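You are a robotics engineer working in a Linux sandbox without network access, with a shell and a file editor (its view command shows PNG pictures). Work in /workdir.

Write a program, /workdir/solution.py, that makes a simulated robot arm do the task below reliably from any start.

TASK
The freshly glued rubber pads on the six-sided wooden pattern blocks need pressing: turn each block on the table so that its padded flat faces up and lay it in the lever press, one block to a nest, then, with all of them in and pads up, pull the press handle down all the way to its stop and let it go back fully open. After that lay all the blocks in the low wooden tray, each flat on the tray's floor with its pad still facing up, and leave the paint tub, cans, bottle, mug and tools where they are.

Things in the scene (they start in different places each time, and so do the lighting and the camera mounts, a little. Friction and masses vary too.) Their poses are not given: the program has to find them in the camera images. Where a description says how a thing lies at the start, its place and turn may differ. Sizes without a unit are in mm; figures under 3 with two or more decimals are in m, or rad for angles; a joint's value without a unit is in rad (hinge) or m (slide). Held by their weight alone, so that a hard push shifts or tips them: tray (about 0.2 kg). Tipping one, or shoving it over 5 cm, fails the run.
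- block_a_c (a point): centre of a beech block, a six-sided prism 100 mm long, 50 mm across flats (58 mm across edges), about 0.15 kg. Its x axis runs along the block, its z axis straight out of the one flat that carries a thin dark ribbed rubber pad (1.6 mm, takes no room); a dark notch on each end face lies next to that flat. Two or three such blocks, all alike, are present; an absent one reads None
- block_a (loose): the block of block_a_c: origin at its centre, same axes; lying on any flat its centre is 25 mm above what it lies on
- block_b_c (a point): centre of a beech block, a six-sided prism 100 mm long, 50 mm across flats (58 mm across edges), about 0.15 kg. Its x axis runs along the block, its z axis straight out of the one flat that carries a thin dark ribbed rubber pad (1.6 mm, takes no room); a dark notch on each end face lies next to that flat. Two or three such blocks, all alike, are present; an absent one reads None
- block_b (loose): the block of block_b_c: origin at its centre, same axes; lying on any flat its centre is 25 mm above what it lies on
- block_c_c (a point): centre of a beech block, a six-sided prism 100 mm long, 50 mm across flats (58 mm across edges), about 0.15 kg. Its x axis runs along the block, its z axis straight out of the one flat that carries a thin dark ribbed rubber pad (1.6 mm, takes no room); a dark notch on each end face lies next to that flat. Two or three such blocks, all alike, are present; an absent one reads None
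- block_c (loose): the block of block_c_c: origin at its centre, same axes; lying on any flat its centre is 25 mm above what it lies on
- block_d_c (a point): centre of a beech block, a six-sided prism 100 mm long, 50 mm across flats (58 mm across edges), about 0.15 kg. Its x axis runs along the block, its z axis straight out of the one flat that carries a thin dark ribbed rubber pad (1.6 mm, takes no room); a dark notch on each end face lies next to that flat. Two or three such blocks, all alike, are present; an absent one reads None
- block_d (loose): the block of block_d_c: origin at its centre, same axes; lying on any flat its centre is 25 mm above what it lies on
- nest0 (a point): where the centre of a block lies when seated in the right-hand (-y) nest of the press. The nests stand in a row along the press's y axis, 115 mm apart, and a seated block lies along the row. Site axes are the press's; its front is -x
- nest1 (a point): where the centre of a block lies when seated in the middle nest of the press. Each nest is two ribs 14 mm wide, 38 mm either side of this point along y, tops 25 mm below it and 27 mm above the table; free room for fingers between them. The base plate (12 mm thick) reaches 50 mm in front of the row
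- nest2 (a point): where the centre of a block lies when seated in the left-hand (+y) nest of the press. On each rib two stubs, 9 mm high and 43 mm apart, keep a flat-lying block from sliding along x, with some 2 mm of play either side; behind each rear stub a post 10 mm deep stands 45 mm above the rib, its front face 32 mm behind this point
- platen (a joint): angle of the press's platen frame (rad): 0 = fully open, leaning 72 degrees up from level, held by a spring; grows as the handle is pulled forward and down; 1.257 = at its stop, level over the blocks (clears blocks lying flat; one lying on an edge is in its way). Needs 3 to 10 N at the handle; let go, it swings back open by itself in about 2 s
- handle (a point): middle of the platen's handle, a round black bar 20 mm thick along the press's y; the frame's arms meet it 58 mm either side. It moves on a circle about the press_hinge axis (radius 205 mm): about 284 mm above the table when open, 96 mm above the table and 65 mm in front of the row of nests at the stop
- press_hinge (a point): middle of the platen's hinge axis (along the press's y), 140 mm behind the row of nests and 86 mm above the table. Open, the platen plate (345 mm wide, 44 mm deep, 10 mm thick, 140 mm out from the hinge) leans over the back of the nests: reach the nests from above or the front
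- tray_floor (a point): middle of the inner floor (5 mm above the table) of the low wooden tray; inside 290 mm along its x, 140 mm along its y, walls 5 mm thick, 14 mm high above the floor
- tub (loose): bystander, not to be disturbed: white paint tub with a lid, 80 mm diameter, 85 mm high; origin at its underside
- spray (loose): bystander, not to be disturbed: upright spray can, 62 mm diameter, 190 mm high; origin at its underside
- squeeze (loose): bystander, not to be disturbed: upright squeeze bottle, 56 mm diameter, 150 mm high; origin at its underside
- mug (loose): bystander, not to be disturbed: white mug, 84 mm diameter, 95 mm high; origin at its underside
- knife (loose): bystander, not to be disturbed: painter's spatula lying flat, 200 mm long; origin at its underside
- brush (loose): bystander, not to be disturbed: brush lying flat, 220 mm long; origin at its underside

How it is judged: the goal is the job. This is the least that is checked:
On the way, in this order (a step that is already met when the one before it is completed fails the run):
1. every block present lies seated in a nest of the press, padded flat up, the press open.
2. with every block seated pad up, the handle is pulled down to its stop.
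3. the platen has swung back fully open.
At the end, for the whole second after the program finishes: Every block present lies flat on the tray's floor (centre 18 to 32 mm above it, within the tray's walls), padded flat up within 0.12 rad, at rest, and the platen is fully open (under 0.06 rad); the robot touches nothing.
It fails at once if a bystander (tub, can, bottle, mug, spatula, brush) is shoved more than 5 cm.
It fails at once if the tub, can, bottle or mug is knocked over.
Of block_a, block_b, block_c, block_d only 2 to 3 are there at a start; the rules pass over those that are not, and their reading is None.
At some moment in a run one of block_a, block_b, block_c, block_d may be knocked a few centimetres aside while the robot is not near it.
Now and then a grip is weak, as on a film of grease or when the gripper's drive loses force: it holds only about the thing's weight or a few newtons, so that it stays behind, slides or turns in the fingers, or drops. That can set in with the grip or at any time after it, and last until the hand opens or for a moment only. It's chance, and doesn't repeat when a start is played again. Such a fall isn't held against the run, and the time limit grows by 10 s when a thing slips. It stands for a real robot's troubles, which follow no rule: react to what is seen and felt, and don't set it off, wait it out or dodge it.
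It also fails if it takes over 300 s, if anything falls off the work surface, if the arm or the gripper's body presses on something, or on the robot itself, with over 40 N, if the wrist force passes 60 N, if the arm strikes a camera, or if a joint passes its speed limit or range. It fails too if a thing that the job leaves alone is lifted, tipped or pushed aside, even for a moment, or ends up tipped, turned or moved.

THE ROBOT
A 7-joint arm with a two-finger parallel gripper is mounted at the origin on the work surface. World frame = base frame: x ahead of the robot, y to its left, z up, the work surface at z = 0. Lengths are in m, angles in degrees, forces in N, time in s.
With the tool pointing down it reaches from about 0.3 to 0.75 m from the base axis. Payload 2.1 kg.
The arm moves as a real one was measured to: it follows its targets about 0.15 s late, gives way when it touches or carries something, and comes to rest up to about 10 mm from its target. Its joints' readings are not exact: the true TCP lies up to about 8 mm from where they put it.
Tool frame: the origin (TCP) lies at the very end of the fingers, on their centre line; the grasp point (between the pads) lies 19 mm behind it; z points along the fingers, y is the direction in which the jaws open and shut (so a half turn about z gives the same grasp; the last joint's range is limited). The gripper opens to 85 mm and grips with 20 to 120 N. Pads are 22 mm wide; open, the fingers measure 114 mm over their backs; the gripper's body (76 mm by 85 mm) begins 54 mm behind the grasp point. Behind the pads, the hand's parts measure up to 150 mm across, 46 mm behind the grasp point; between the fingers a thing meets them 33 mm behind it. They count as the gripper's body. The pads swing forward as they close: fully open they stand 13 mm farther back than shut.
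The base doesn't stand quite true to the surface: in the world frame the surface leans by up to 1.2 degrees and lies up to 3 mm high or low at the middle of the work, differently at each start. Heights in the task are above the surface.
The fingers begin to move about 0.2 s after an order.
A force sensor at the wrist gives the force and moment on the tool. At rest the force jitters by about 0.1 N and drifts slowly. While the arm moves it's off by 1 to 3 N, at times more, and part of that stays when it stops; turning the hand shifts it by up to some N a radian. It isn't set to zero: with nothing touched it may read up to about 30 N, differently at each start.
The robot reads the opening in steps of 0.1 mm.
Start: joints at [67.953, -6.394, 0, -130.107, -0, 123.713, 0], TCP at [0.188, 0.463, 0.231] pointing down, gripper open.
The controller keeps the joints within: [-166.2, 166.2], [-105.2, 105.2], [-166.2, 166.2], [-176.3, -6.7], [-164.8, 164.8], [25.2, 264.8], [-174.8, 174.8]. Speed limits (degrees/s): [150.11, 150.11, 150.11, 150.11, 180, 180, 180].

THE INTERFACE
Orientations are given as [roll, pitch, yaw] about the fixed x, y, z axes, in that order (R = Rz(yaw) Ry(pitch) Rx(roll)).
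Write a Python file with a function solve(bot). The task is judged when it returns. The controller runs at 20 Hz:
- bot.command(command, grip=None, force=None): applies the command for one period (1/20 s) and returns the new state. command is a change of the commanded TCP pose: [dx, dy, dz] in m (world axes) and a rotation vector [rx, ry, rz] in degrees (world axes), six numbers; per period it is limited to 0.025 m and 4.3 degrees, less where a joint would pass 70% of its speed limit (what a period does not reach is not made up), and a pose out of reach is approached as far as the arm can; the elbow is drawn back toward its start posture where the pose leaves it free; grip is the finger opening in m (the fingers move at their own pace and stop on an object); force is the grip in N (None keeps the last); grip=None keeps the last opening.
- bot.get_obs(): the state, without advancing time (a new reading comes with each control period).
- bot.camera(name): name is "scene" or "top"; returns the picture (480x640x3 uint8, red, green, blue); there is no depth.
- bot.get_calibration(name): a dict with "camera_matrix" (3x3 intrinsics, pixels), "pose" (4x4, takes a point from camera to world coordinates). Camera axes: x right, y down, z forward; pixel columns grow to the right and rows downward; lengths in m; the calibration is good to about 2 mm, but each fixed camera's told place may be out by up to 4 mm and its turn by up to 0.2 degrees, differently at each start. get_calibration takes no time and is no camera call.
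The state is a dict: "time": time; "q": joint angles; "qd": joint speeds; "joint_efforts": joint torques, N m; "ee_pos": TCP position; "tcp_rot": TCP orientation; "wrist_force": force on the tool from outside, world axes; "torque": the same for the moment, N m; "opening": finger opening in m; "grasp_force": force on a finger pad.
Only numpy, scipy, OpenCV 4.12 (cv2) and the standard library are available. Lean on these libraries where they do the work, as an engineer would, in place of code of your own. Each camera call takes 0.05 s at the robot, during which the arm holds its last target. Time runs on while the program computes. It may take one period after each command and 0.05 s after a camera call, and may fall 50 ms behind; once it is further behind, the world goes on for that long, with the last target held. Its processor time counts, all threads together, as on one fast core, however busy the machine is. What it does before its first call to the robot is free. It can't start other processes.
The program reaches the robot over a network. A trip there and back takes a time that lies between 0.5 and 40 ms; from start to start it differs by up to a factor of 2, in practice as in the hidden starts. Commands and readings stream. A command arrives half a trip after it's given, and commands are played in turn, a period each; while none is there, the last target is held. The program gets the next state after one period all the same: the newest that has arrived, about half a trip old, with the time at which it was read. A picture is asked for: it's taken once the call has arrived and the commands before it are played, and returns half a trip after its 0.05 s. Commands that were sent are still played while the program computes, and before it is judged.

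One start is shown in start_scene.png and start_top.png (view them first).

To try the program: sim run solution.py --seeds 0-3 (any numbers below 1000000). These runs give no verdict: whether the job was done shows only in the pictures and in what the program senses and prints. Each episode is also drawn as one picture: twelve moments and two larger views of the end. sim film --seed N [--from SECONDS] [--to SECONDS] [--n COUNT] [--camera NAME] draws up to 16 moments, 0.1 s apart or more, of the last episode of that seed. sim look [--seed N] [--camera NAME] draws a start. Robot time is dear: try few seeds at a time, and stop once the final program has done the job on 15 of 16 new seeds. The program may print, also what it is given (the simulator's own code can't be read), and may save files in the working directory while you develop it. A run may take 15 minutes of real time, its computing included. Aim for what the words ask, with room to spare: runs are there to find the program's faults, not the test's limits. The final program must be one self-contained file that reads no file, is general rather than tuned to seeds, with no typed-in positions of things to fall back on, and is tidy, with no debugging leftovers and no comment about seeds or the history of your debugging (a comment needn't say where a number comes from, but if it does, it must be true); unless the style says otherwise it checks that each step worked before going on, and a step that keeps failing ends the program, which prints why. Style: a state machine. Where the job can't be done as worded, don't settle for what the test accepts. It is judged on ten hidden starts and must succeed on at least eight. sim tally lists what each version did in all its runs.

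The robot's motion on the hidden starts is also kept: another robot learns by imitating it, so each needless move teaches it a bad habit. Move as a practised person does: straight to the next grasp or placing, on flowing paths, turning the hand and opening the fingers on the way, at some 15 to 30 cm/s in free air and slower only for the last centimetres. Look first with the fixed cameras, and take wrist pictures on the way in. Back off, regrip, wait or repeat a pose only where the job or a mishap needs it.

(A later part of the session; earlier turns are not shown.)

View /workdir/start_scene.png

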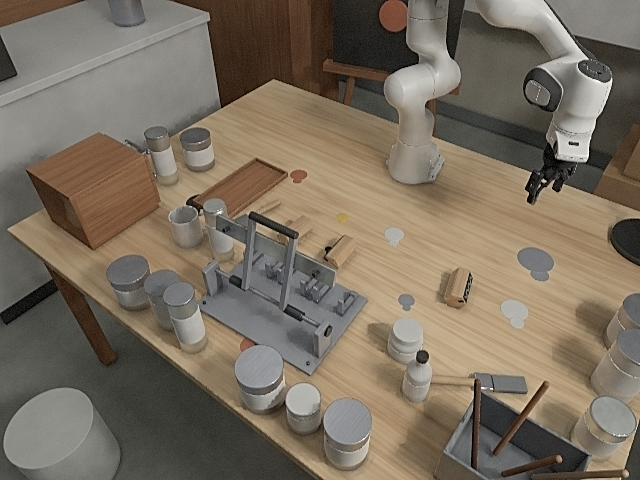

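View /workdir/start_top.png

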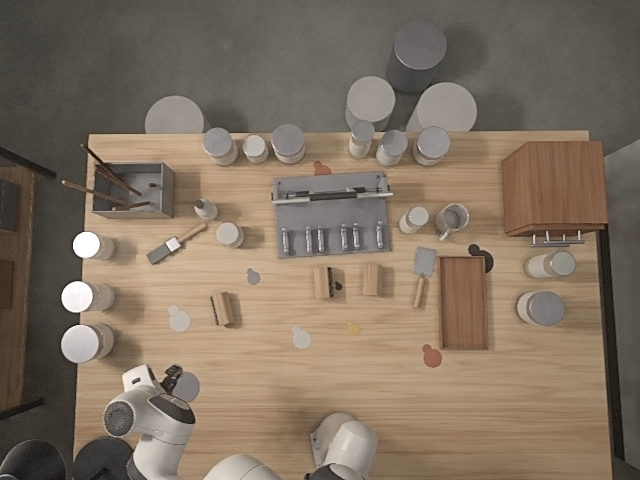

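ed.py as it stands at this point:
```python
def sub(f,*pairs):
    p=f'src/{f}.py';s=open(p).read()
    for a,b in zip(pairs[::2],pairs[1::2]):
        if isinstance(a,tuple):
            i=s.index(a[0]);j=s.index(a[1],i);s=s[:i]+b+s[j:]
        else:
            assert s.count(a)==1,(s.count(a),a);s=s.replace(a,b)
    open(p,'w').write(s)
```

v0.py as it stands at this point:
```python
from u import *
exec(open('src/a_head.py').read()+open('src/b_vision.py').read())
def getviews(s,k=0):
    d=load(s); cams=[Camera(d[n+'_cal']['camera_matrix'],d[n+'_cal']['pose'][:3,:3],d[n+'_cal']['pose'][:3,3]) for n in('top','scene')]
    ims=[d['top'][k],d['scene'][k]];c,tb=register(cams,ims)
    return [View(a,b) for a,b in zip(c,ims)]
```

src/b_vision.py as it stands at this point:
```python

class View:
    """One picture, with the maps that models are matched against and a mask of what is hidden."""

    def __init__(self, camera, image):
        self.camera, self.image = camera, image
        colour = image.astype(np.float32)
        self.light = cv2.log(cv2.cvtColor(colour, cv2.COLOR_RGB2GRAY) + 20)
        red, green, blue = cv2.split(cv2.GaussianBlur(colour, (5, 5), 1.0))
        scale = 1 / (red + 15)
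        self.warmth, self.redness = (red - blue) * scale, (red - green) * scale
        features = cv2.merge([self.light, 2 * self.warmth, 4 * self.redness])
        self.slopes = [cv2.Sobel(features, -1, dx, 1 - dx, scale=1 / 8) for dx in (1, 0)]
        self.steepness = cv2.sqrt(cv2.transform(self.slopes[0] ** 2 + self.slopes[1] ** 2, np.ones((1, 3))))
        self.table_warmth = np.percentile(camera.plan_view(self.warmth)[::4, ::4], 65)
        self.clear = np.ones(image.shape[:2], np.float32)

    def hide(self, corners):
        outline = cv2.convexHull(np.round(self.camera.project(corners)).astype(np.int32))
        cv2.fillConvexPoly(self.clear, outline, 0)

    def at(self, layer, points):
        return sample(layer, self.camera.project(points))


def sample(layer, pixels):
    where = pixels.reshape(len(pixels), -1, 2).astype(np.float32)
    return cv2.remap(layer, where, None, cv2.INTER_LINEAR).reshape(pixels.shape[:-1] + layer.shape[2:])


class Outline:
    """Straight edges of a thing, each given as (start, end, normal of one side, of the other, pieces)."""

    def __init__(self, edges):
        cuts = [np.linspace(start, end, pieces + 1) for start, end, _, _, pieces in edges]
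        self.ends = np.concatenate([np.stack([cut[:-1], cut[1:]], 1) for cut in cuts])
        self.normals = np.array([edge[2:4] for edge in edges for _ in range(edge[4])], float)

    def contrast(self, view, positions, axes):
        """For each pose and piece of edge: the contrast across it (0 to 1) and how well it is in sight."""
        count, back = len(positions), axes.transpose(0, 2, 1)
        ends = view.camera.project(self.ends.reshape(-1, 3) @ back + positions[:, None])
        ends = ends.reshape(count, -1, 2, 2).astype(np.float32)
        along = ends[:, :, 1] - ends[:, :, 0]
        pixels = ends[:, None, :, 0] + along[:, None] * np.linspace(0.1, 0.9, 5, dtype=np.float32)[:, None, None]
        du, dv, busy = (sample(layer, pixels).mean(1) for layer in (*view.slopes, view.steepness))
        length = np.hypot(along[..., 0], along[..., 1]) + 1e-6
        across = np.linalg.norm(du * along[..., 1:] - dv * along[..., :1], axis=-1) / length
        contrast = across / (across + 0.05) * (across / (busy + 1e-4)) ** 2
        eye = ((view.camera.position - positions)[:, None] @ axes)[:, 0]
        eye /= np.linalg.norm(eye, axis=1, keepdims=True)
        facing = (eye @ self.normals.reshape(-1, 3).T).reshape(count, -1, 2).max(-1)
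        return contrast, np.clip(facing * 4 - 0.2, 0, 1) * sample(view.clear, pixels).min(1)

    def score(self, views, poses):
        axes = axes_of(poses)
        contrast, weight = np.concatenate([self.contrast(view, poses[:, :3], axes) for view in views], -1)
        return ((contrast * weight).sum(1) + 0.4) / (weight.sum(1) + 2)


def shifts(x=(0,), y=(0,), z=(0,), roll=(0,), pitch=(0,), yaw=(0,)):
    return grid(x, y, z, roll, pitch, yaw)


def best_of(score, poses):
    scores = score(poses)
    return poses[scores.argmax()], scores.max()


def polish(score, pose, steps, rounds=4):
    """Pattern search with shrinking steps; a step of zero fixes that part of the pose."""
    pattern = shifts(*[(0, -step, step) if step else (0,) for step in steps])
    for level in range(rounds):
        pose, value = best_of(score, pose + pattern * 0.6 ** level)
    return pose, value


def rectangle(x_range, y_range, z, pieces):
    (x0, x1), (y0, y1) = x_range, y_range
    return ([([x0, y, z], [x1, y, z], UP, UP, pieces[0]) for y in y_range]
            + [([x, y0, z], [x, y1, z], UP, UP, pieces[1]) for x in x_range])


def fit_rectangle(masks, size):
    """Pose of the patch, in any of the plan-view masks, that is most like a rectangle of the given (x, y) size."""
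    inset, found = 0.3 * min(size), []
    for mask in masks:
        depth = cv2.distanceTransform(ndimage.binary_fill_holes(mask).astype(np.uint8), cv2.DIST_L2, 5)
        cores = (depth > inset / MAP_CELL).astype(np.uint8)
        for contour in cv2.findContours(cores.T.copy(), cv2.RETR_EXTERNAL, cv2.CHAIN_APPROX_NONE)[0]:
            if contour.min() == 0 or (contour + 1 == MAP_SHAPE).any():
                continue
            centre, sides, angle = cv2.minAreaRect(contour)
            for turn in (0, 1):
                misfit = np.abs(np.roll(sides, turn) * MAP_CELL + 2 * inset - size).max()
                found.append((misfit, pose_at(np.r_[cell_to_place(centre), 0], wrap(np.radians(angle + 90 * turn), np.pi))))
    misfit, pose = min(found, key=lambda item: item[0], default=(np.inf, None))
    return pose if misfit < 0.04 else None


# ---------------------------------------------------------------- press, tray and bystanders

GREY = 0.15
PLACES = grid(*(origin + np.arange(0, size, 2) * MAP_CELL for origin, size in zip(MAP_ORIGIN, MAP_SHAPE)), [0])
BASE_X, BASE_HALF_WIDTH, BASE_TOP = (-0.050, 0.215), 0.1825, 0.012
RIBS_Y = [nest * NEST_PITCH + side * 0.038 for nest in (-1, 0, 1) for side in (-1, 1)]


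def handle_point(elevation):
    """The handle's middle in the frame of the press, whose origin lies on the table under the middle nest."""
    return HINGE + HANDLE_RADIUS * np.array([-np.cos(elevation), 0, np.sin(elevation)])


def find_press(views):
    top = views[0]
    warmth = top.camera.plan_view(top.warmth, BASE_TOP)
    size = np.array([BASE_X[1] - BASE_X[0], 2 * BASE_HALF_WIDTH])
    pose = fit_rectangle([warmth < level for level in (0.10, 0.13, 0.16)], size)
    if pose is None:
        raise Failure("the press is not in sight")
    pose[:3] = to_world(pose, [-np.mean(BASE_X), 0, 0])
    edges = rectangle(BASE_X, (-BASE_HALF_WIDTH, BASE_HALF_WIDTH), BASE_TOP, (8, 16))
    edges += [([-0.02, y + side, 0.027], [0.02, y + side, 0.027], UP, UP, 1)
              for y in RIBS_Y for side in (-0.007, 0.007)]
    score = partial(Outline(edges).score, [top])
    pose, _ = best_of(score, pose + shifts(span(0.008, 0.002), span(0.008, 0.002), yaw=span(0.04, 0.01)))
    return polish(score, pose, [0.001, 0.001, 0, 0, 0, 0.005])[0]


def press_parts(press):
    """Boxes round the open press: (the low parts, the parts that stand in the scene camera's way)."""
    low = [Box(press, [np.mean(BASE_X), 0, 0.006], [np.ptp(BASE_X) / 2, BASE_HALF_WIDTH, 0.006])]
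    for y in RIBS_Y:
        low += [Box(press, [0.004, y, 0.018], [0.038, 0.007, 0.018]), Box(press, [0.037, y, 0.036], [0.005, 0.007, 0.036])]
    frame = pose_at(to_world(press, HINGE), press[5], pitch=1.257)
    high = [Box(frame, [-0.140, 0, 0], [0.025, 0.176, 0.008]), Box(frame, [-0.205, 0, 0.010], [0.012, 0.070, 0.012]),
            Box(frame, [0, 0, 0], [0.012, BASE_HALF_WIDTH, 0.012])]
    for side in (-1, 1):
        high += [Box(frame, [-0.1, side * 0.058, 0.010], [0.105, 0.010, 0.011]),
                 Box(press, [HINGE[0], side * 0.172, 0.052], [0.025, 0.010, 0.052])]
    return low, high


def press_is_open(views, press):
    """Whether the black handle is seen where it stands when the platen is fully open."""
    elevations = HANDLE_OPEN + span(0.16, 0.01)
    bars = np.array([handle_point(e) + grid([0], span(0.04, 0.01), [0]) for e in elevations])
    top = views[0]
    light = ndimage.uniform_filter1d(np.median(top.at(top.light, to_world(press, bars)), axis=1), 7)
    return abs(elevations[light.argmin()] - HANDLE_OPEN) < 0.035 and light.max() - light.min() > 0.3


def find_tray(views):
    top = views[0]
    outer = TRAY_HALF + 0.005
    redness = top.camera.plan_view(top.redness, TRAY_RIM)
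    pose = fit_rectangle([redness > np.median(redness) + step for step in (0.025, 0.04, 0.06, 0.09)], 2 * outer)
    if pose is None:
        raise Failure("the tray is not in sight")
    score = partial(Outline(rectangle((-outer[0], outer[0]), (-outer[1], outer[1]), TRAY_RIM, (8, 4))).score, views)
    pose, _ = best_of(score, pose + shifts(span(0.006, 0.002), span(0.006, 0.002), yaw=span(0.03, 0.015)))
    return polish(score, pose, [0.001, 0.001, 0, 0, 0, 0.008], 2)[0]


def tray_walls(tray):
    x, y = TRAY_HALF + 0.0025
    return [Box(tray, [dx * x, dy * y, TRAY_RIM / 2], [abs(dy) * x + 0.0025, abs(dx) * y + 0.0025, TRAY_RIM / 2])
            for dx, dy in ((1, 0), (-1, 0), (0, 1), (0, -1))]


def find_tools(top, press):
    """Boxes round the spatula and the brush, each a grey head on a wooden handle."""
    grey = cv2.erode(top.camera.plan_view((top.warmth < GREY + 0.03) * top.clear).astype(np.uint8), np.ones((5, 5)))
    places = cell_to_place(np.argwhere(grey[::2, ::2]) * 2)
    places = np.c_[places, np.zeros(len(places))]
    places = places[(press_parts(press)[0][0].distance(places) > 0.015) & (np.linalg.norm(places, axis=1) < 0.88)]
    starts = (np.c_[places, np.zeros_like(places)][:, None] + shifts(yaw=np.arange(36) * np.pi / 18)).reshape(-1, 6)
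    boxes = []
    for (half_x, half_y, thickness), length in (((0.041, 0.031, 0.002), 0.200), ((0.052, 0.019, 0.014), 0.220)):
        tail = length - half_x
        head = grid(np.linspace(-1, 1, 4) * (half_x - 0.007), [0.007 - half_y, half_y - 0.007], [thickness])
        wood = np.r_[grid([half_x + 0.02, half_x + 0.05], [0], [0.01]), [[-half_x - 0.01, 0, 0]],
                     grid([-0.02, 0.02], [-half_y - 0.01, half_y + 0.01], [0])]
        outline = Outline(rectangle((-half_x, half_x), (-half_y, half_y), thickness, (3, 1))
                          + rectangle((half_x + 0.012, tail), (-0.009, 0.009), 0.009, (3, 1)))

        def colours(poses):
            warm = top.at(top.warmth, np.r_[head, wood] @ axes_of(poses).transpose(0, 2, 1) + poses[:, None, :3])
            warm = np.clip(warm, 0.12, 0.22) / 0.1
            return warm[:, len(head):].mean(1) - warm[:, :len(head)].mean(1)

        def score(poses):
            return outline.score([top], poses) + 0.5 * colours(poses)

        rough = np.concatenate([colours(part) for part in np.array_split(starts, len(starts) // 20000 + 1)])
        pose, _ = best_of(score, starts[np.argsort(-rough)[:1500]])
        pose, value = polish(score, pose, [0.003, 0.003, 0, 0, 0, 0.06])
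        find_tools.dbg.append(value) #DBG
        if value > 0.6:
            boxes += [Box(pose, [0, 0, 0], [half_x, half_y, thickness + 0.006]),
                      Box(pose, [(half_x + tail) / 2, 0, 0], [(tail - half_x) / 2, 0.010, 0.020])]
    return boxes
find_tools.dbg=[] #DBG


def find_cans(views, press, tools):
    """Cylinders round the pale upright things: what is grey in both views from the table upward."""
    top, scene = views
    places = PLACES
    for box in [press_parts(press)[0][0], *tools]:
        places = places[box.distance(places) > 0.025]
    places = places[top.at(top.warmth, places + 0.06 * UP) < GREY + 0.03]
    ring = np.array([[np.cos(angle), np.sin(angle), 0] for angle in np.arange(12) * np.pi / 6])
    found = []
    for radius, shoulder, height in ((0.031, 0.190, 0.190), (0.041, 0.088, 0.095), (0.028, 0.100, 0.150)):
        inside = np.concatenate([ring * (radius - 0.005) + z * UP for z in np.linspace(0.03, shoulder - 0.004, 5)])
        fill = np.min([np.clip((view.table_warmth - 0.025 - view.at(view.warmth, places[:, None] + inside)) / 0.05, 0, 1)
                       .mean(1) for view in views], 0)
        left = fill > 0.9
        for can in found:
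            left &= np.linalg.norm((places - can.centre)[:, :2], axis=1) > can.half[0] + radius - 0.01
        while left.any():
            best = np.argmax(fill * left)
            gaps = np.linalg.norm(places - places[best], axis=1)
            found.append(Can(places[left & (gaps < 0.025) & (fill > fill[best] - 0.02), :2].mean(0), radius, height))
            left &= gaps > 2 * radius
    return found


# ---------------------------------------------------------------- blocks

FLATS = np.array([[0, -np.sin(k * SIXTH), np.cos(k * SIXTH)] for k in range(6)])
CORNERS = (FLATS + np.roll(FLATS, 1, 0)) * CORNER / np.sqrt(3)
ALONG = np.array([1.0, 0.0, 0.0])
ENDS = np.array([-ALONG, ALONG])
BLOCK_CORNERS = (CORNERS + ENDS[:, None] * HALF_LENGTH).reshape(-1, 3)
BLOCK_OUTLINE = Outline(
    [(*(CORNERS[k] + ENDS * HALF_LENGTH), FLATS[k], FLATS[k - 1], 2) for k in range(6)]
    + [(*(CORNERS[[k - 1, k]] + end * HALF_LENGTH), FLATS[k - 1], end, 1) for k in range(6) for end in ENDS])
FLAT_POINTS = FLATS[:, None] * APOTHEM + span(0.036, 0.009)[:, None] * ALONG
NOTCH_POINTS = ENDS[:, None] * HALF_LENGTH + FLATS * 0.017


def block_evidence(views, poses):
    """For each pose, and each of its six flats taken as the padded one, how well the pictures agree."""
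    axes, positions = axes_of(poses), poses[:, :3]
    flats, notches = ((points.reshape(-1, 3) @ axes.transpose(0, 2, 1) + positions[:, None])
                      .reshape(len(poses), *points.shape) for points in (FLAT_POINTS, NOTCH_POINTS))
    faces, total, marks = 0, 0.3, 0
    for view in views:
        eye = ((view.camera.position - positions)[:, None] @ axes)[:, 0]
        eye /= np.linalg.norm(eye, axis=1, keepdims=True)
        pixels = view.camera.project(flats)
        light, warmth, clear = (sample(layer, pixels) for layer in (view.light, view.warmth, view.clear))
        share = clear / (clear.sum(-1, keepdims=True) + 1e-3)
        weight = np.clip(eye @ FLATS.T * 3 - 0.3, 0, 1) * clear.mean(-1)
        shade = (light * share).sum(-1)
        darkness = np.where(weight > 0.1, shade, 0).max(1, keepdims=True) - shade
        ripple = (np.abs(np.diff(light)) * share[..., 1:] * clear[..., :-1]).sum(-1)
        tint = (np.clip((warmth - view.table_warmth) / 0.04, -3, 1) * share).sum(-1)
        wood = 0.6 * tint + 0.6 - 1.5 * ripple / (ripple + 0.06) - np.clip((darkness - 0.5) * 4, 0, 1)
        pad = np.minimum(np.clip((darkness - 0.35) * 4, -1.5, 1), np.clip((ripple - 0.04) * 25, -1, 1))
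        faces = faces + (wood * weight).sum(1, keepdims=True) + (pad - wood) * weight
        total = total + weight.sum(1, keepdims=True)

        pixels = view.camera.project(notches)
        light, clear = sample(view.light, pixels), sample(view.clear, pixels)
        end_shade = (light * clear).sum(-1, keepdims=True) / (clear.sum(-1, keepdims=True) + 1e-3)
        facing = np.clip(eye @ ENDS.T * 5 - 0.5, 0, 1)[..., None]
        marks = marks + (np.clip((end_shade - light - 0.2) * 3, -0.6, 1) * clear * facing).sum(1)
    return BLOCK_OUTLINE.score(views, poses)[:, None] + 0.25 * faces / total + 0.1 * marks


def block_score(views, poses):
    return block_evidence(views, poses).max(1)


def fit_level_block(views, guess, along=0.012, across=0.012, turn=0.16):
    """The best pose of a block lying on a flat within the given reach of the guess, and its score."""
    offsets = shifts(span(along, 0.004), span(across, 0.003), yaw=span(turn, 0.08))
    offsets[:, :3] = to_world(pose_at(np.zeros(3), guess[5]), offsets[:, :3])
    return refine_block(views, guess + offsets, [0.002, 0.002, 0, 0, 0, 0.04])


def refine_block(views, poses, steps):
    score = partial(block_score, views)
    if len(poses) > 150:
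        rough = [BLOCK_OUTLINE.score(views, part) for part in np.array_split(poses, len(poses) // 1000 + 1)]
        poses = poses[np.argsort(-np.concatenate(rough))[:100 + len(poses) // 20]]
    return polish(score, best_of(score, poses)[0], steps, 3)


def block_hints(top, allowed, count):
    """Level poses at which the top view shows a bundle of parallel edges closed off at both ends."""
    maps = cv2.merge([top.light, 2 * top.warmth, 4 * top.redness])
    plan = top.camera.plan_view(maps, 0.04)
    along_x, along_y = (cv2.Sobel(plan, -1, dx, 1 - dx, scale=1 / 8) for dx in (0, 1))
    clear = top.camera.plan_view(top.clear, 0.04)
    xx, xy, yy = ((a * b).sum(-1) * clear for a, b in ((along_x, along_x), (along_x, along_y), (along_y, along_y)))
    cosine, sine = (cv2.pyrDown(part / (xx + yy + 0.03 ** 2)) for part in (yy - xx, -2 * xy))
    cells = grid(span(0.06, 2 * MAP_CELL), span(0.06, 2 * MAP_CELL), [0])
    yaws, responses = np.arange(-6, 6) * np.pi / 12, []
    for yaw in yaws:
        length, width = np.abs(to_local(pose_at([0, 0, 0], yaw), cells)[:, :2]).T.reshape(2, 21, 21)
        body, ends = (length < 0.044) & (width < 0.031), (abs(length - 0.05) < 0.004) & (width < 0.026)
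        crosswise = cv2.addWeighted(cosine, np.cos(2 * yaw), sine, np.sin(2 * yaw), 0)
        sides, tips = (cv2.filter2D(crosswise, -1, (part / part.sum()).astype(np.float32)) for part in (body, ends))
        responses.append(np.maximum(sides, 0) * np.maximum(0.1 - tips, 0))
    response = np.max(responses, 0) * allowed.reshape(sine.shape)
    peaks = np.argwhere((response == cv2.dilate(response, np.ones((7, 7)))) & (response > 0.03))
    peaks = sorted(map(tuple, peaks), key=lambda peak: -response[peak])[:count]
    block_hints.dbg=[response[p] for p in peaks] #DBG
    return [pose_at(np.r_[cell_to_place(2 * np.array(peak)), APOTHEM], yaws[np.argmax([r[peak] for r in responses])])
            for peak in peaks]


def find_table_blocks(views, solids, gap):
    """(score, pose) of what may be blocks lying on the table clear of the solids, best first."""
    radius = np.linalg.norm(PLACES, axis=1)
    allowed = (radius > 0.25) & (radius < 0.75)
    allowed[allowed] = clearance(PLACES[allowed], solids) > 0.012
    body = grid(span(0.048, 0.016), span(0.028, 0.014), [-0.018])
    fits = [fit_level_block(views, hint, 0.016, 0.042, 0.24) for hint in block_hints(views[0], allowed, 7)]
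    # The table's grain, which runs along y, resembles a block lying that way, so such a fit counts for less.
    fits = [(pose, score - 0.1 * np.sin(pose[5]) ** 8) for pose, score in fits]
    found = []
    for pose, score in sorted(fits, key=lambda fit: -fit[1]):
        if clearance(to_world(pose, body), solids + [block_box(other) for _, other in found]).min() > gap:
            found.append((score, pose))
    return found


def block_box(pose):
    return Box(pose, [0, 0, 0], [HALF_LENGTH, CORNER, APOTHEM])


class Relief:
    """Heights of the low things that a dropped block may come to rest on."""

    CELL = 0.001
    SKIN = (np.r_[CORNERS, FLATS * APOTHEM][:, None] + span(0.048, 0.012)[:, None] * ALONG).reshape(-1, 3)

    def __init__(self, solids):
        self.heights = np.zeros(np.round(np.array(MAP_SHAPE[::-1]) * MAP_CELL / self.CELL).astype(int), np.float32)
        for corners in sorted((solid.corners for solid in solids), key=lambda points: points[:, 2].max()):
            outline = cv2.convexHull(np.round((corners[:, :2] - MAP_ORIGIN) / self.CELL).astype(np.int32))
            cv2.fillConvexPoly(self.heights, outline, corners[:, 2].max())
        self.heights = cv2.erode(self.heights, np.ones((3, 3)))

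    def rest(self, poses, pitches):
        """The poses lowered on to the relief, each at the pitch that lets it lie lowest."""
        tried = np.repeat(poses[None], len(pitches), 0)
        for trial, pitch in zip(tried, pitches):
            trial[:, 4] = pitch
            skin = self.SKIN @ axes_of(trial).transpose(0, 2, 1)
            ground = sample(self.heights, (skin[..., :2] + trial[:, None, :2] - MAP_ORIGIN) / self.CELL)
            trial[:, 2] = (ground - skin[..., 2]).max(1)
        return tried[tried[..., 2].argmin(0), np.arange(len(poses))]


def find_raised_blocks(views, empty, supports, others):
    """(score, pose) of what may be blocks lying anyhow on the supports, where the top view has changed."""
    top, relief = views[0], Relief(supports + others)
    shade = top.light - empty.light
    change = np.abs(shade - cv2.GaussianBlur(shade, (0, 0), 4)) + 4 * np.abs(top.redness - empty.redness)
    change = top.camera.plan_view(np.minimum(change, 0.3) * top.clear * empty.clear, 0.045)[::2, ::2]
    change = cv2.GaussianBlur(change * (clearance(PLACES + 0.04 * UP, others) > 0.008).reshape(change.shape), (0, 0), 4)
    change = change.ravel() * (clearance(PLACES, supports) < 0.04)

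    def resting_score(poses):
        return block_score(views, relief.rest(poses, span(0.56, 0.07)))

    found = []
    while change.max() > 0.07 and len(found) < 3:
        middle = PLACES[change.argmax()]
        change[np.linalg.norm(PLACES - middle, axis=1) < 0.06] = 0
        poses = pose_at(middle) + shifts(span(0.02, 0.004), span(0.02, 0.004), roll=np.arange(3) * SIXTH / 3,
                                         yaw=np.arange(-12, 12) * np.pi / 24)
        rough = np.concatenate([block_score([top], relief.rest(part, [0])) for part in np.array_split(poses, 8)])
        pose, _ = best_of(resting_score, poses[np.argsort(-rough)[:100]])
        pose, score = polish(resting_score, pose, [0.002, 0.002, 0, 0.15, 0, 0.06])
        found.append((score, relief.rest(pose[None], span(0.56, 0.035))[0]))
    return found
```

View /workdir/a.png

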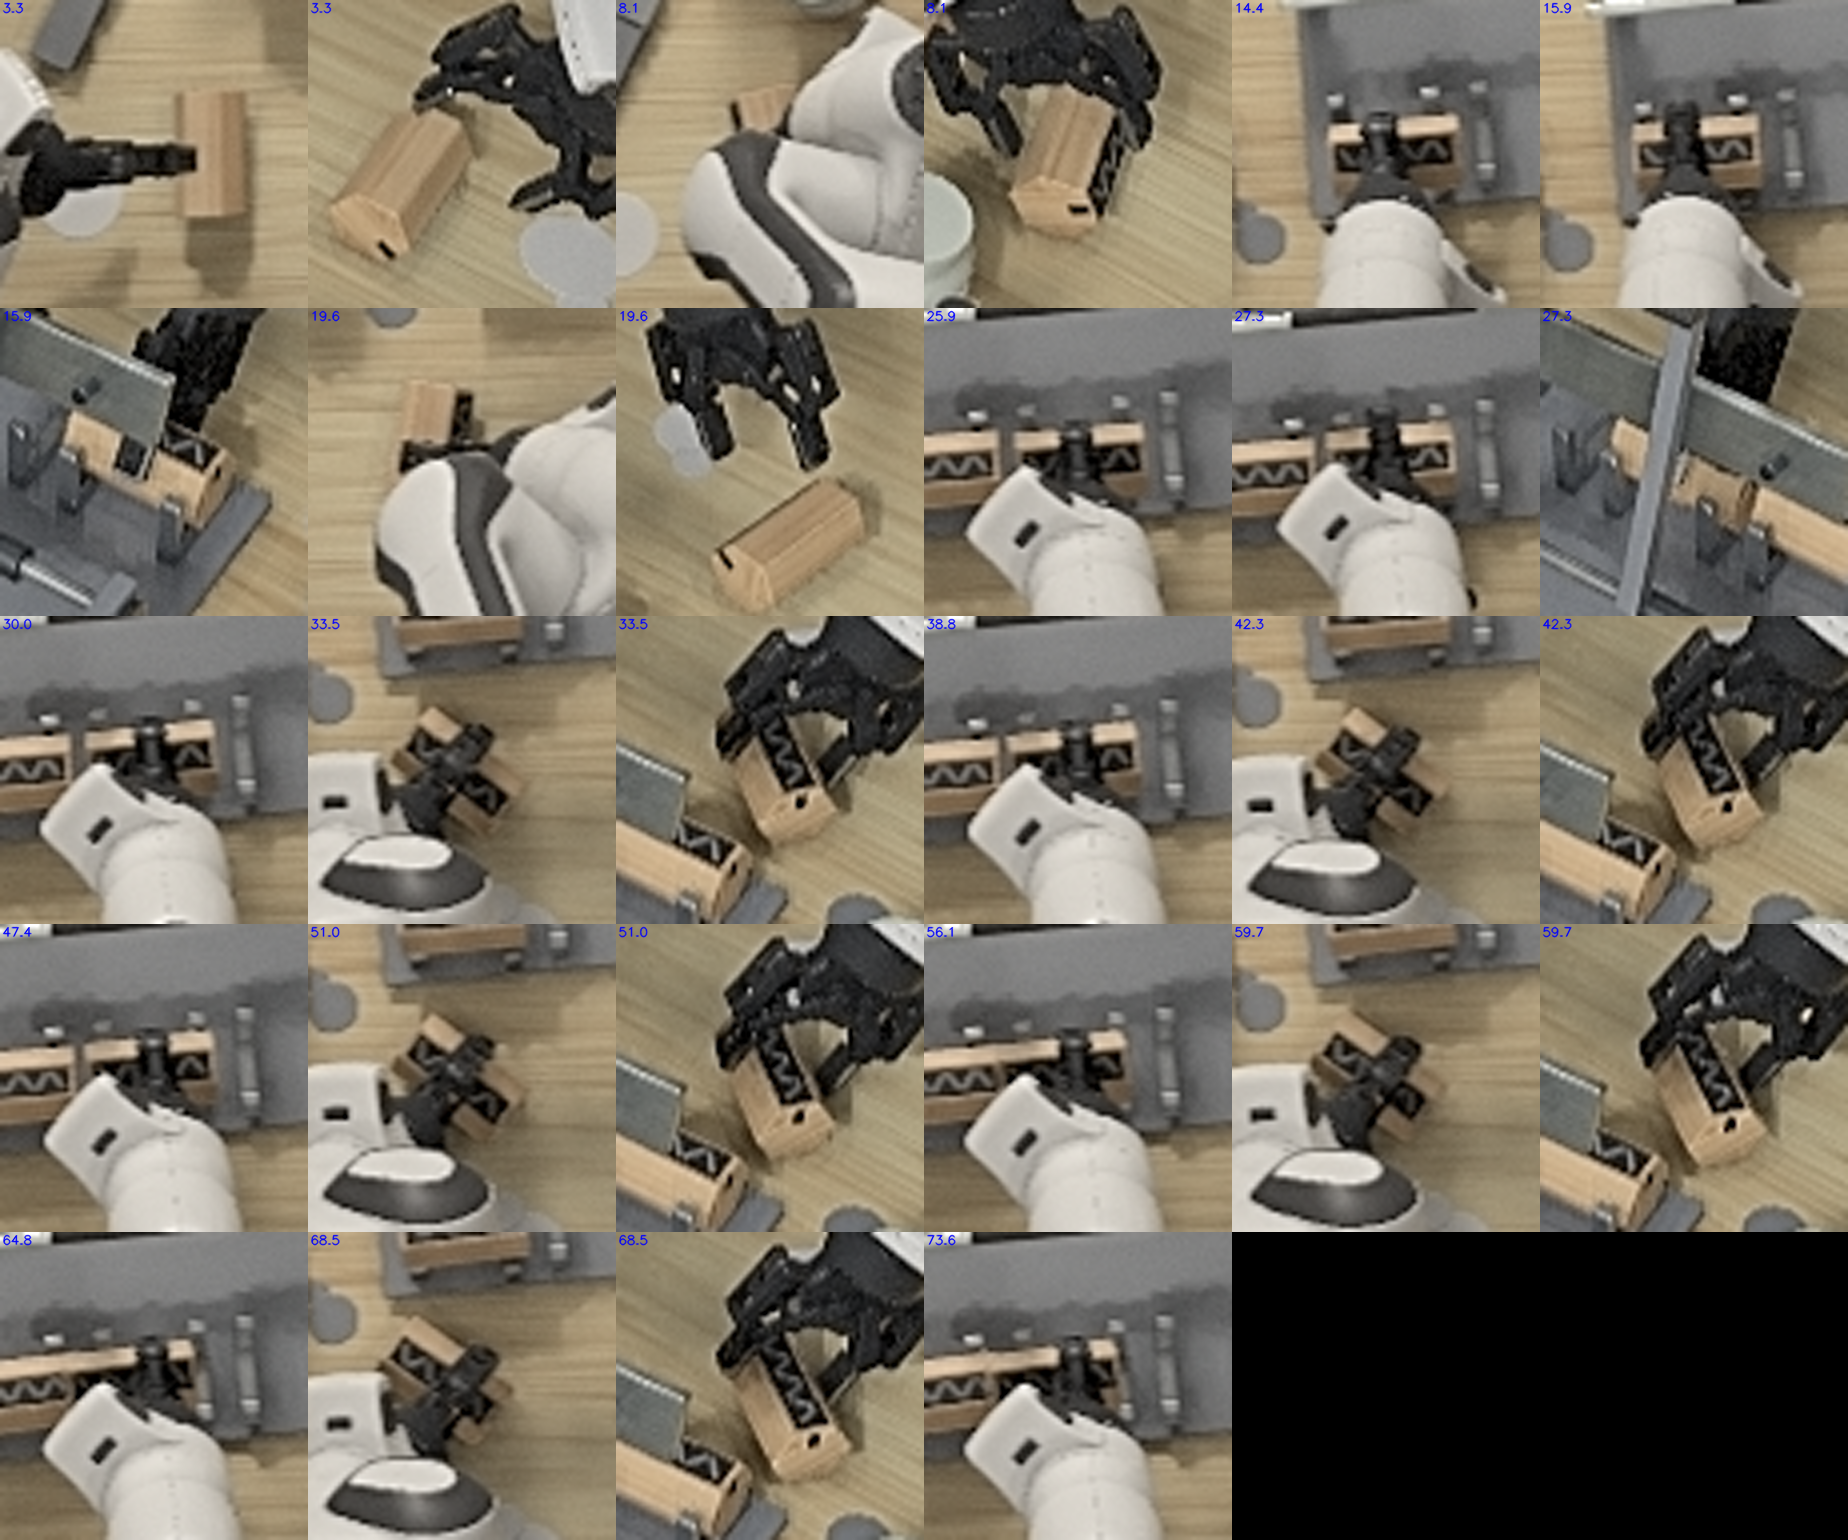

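```bash
cd /workdir; rm -f a.png; python3 - <<'E'
from ed import sub
sub('b_vision','''def shifts(''','''class Border:
    """Pairs of points on either side of the edges of a level rectangle, to match a step of known sign."""

    def __init__(self, x_range, y_range, z, gap, spacing, sides=(0, 1)):
        points, normals = [], []
        for axis, (end, outward) in product(sides, ((0, -1), (1, 1))):
            low, high = (y_range, x_range)[axis]
            lines = [[(x_range, y_range)[axis][end]], (low + high) / 2 + span((high - low) / 2 - spacing, spacing)]
            points.append(grid(*lines[::1 - 2 * axis], [z]))
            normals.append(np.tile(np.eye(3)[axis] * outward, (len(points[-1]), 1)))
        self.points = np.concatenate([np.concatenate(points) + side * gap * np.concatenate(normals) for side in (-1, 1)])

    def step(self, view, layer, poses, full):
        """How much the layer rises outward, as a share of the full step, over the pairs that are in sight."""
        pixels = view.camera.project(self.points @ axes_of(poses).transpose(0, 2, 1) + poses[:, None, :3])
        inside, outside = np.split(sample(layer, pixels), 2, axis=1)
        clear = np.minimum(*np.split(sample(view.clear, pixels), 2, axis=1))
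        return (np.tanh((outside - inside) / full) * clear).sum(1) / (clear.sum(1) + 1)


def shifts(''',
'''def refine_block''','''PAD_SIDES = Border((-0.047, 0.047), (-0.013, 0.013), APOTHEM + 0.001, 0.003, 0.004, sides=[1])
PAD_ENDS = Border((-0.046, 0.046), (-0.013, 0.013), APOTHEM + 0.001, 0.0025, 0.003, sides=[0])
BLOCK_SIDES = Border((-HALF_LENGTH, HALF_LENGTH), (-CORNER, CORNER), 0, 0.004, 0.004, sides=[1])
BLOCK_ENDS = Border((-HALF_LENGTH, HALF_LENGTH), (-CORNER, CORNER), 0.012, 0.004, 0.003, sides=[0])


def fit_pad_up(top, guess, along, across):
    """Fit a partly hidden pad-up block over the press by its dark pad and by its wood against the grey."""
    def score(poses):
        return (0.45 * PAD_SIDES.step(top, top.light, poses, 0.8) + 0.15 * PAD_ENDS.step(top, top.light, poses, 0.8)
                + 0.2 * BLOCK_SIDES.step(top, top.warmth, poses, -0.2) + 0.2 * BLOCK_ENDS.step(top, top.warmth, poses, -0.2))
    pose, _ = best_of(score, poses_round(guess, span(along, 0.003), span(across, 0.0025), [0]))
    return polish(score, pose, [0.0015, 0.0015, 0, 0, 0, 0.02], 3)


def refine_block''',
('''    offsets = shifts(span(along''','''PAD_SIDES ='''),'''    poses = poses_round(guess, span(along, 0.004), span(across, 0.003), span(turn, 0.08))
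    return refine_block(views, poses, [0.002, 0.002, 0, 0, 0, 0.04])


''',
"def fit_level_block",'''def poses_round(guess, along, across, turns):
    offsets = shifts(along, across, yaw=turns)
    offsets[:, :3] = to_world(pose_at(np.zeros(3), guess[5]), offsets[:, :3])
    return guess + offsets


def fit_level_block''')
E
cat > v3.py <<'E'
from v0 import *
X=[];acc=0
def samp(cam,im,P):
    uv=cam.project(P).astype(np.float32);return cv2.remap(im,uv[...,0],uv[...,1],cv2.INTER_CUBIC).astype(float)
h=handle_point(HANDLE_OPEN)
B=Border(BASE_X,(-BASE_HALF_WIDTH,BASE_HALF_WIDTH),BASE_TOP,.005,.008);H=Border((h[0]-.01,h[0]+.01),(-.05,.05),h[2],.003,.005,[0]);R=[Border((-.03,.03),(y-.007,y+.007),.03,.003,.005,[1]) for y in RIBS_Y]
for s in range(80):
    V=getviews(s);t=V[0];p0=find_press(V)
    p,_=polish(lambda P:B.step(t,t.warmth,P,.3),p0,[.003,.003,0,0,0,.01],7)
    ph,_=polish(lambda P:H.step(t,t.light,P,1),p,[.003,0,0,0,0,0],7)
    pr,v=polish(lambda P:sum(r.step(t,t.light,P,-.5) for r in R),p,[0,.003,0,0,0,0],7)
    X.append(np.r_[(p0-p)[[0,1,5]],(ph-p)[0],(pr-p)[1]]*1e3)
    G=grid(span(.06,.00025)[::-1],span(.2,.00025)[::-1],[.036]).reshape(481,1601,3);acc=acc+samp(t.camera,t.image,to_world(p,G))
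X=np.array(X);print(X.mean(0).round(1),X.std(0).round(1),X.min(0).round(1),X.max(0).round(1),X[1].round(1))
o=(acc/80*1.3)[...,::-1].clip(0,255).astype(np.uint8).copy()
for x in(-21.5,21.5):o[int(240-x*4),::4]=(0,0,255)
cv2.imwrite('a.png',o)
E
python3 v3.py
```

View /workdir/a.png

```text
[-1.7  0.6 -0.3 -1.7  0.4] [2.  0.9 7.2 0.9 0.7] [ -5.2  -2.2 -22.3  -4.1  -1.4] [ 3.1  1.8 21.7  0.6  1.7] [ 0.8 -0.2  2.2  0.5 -0.2]
```

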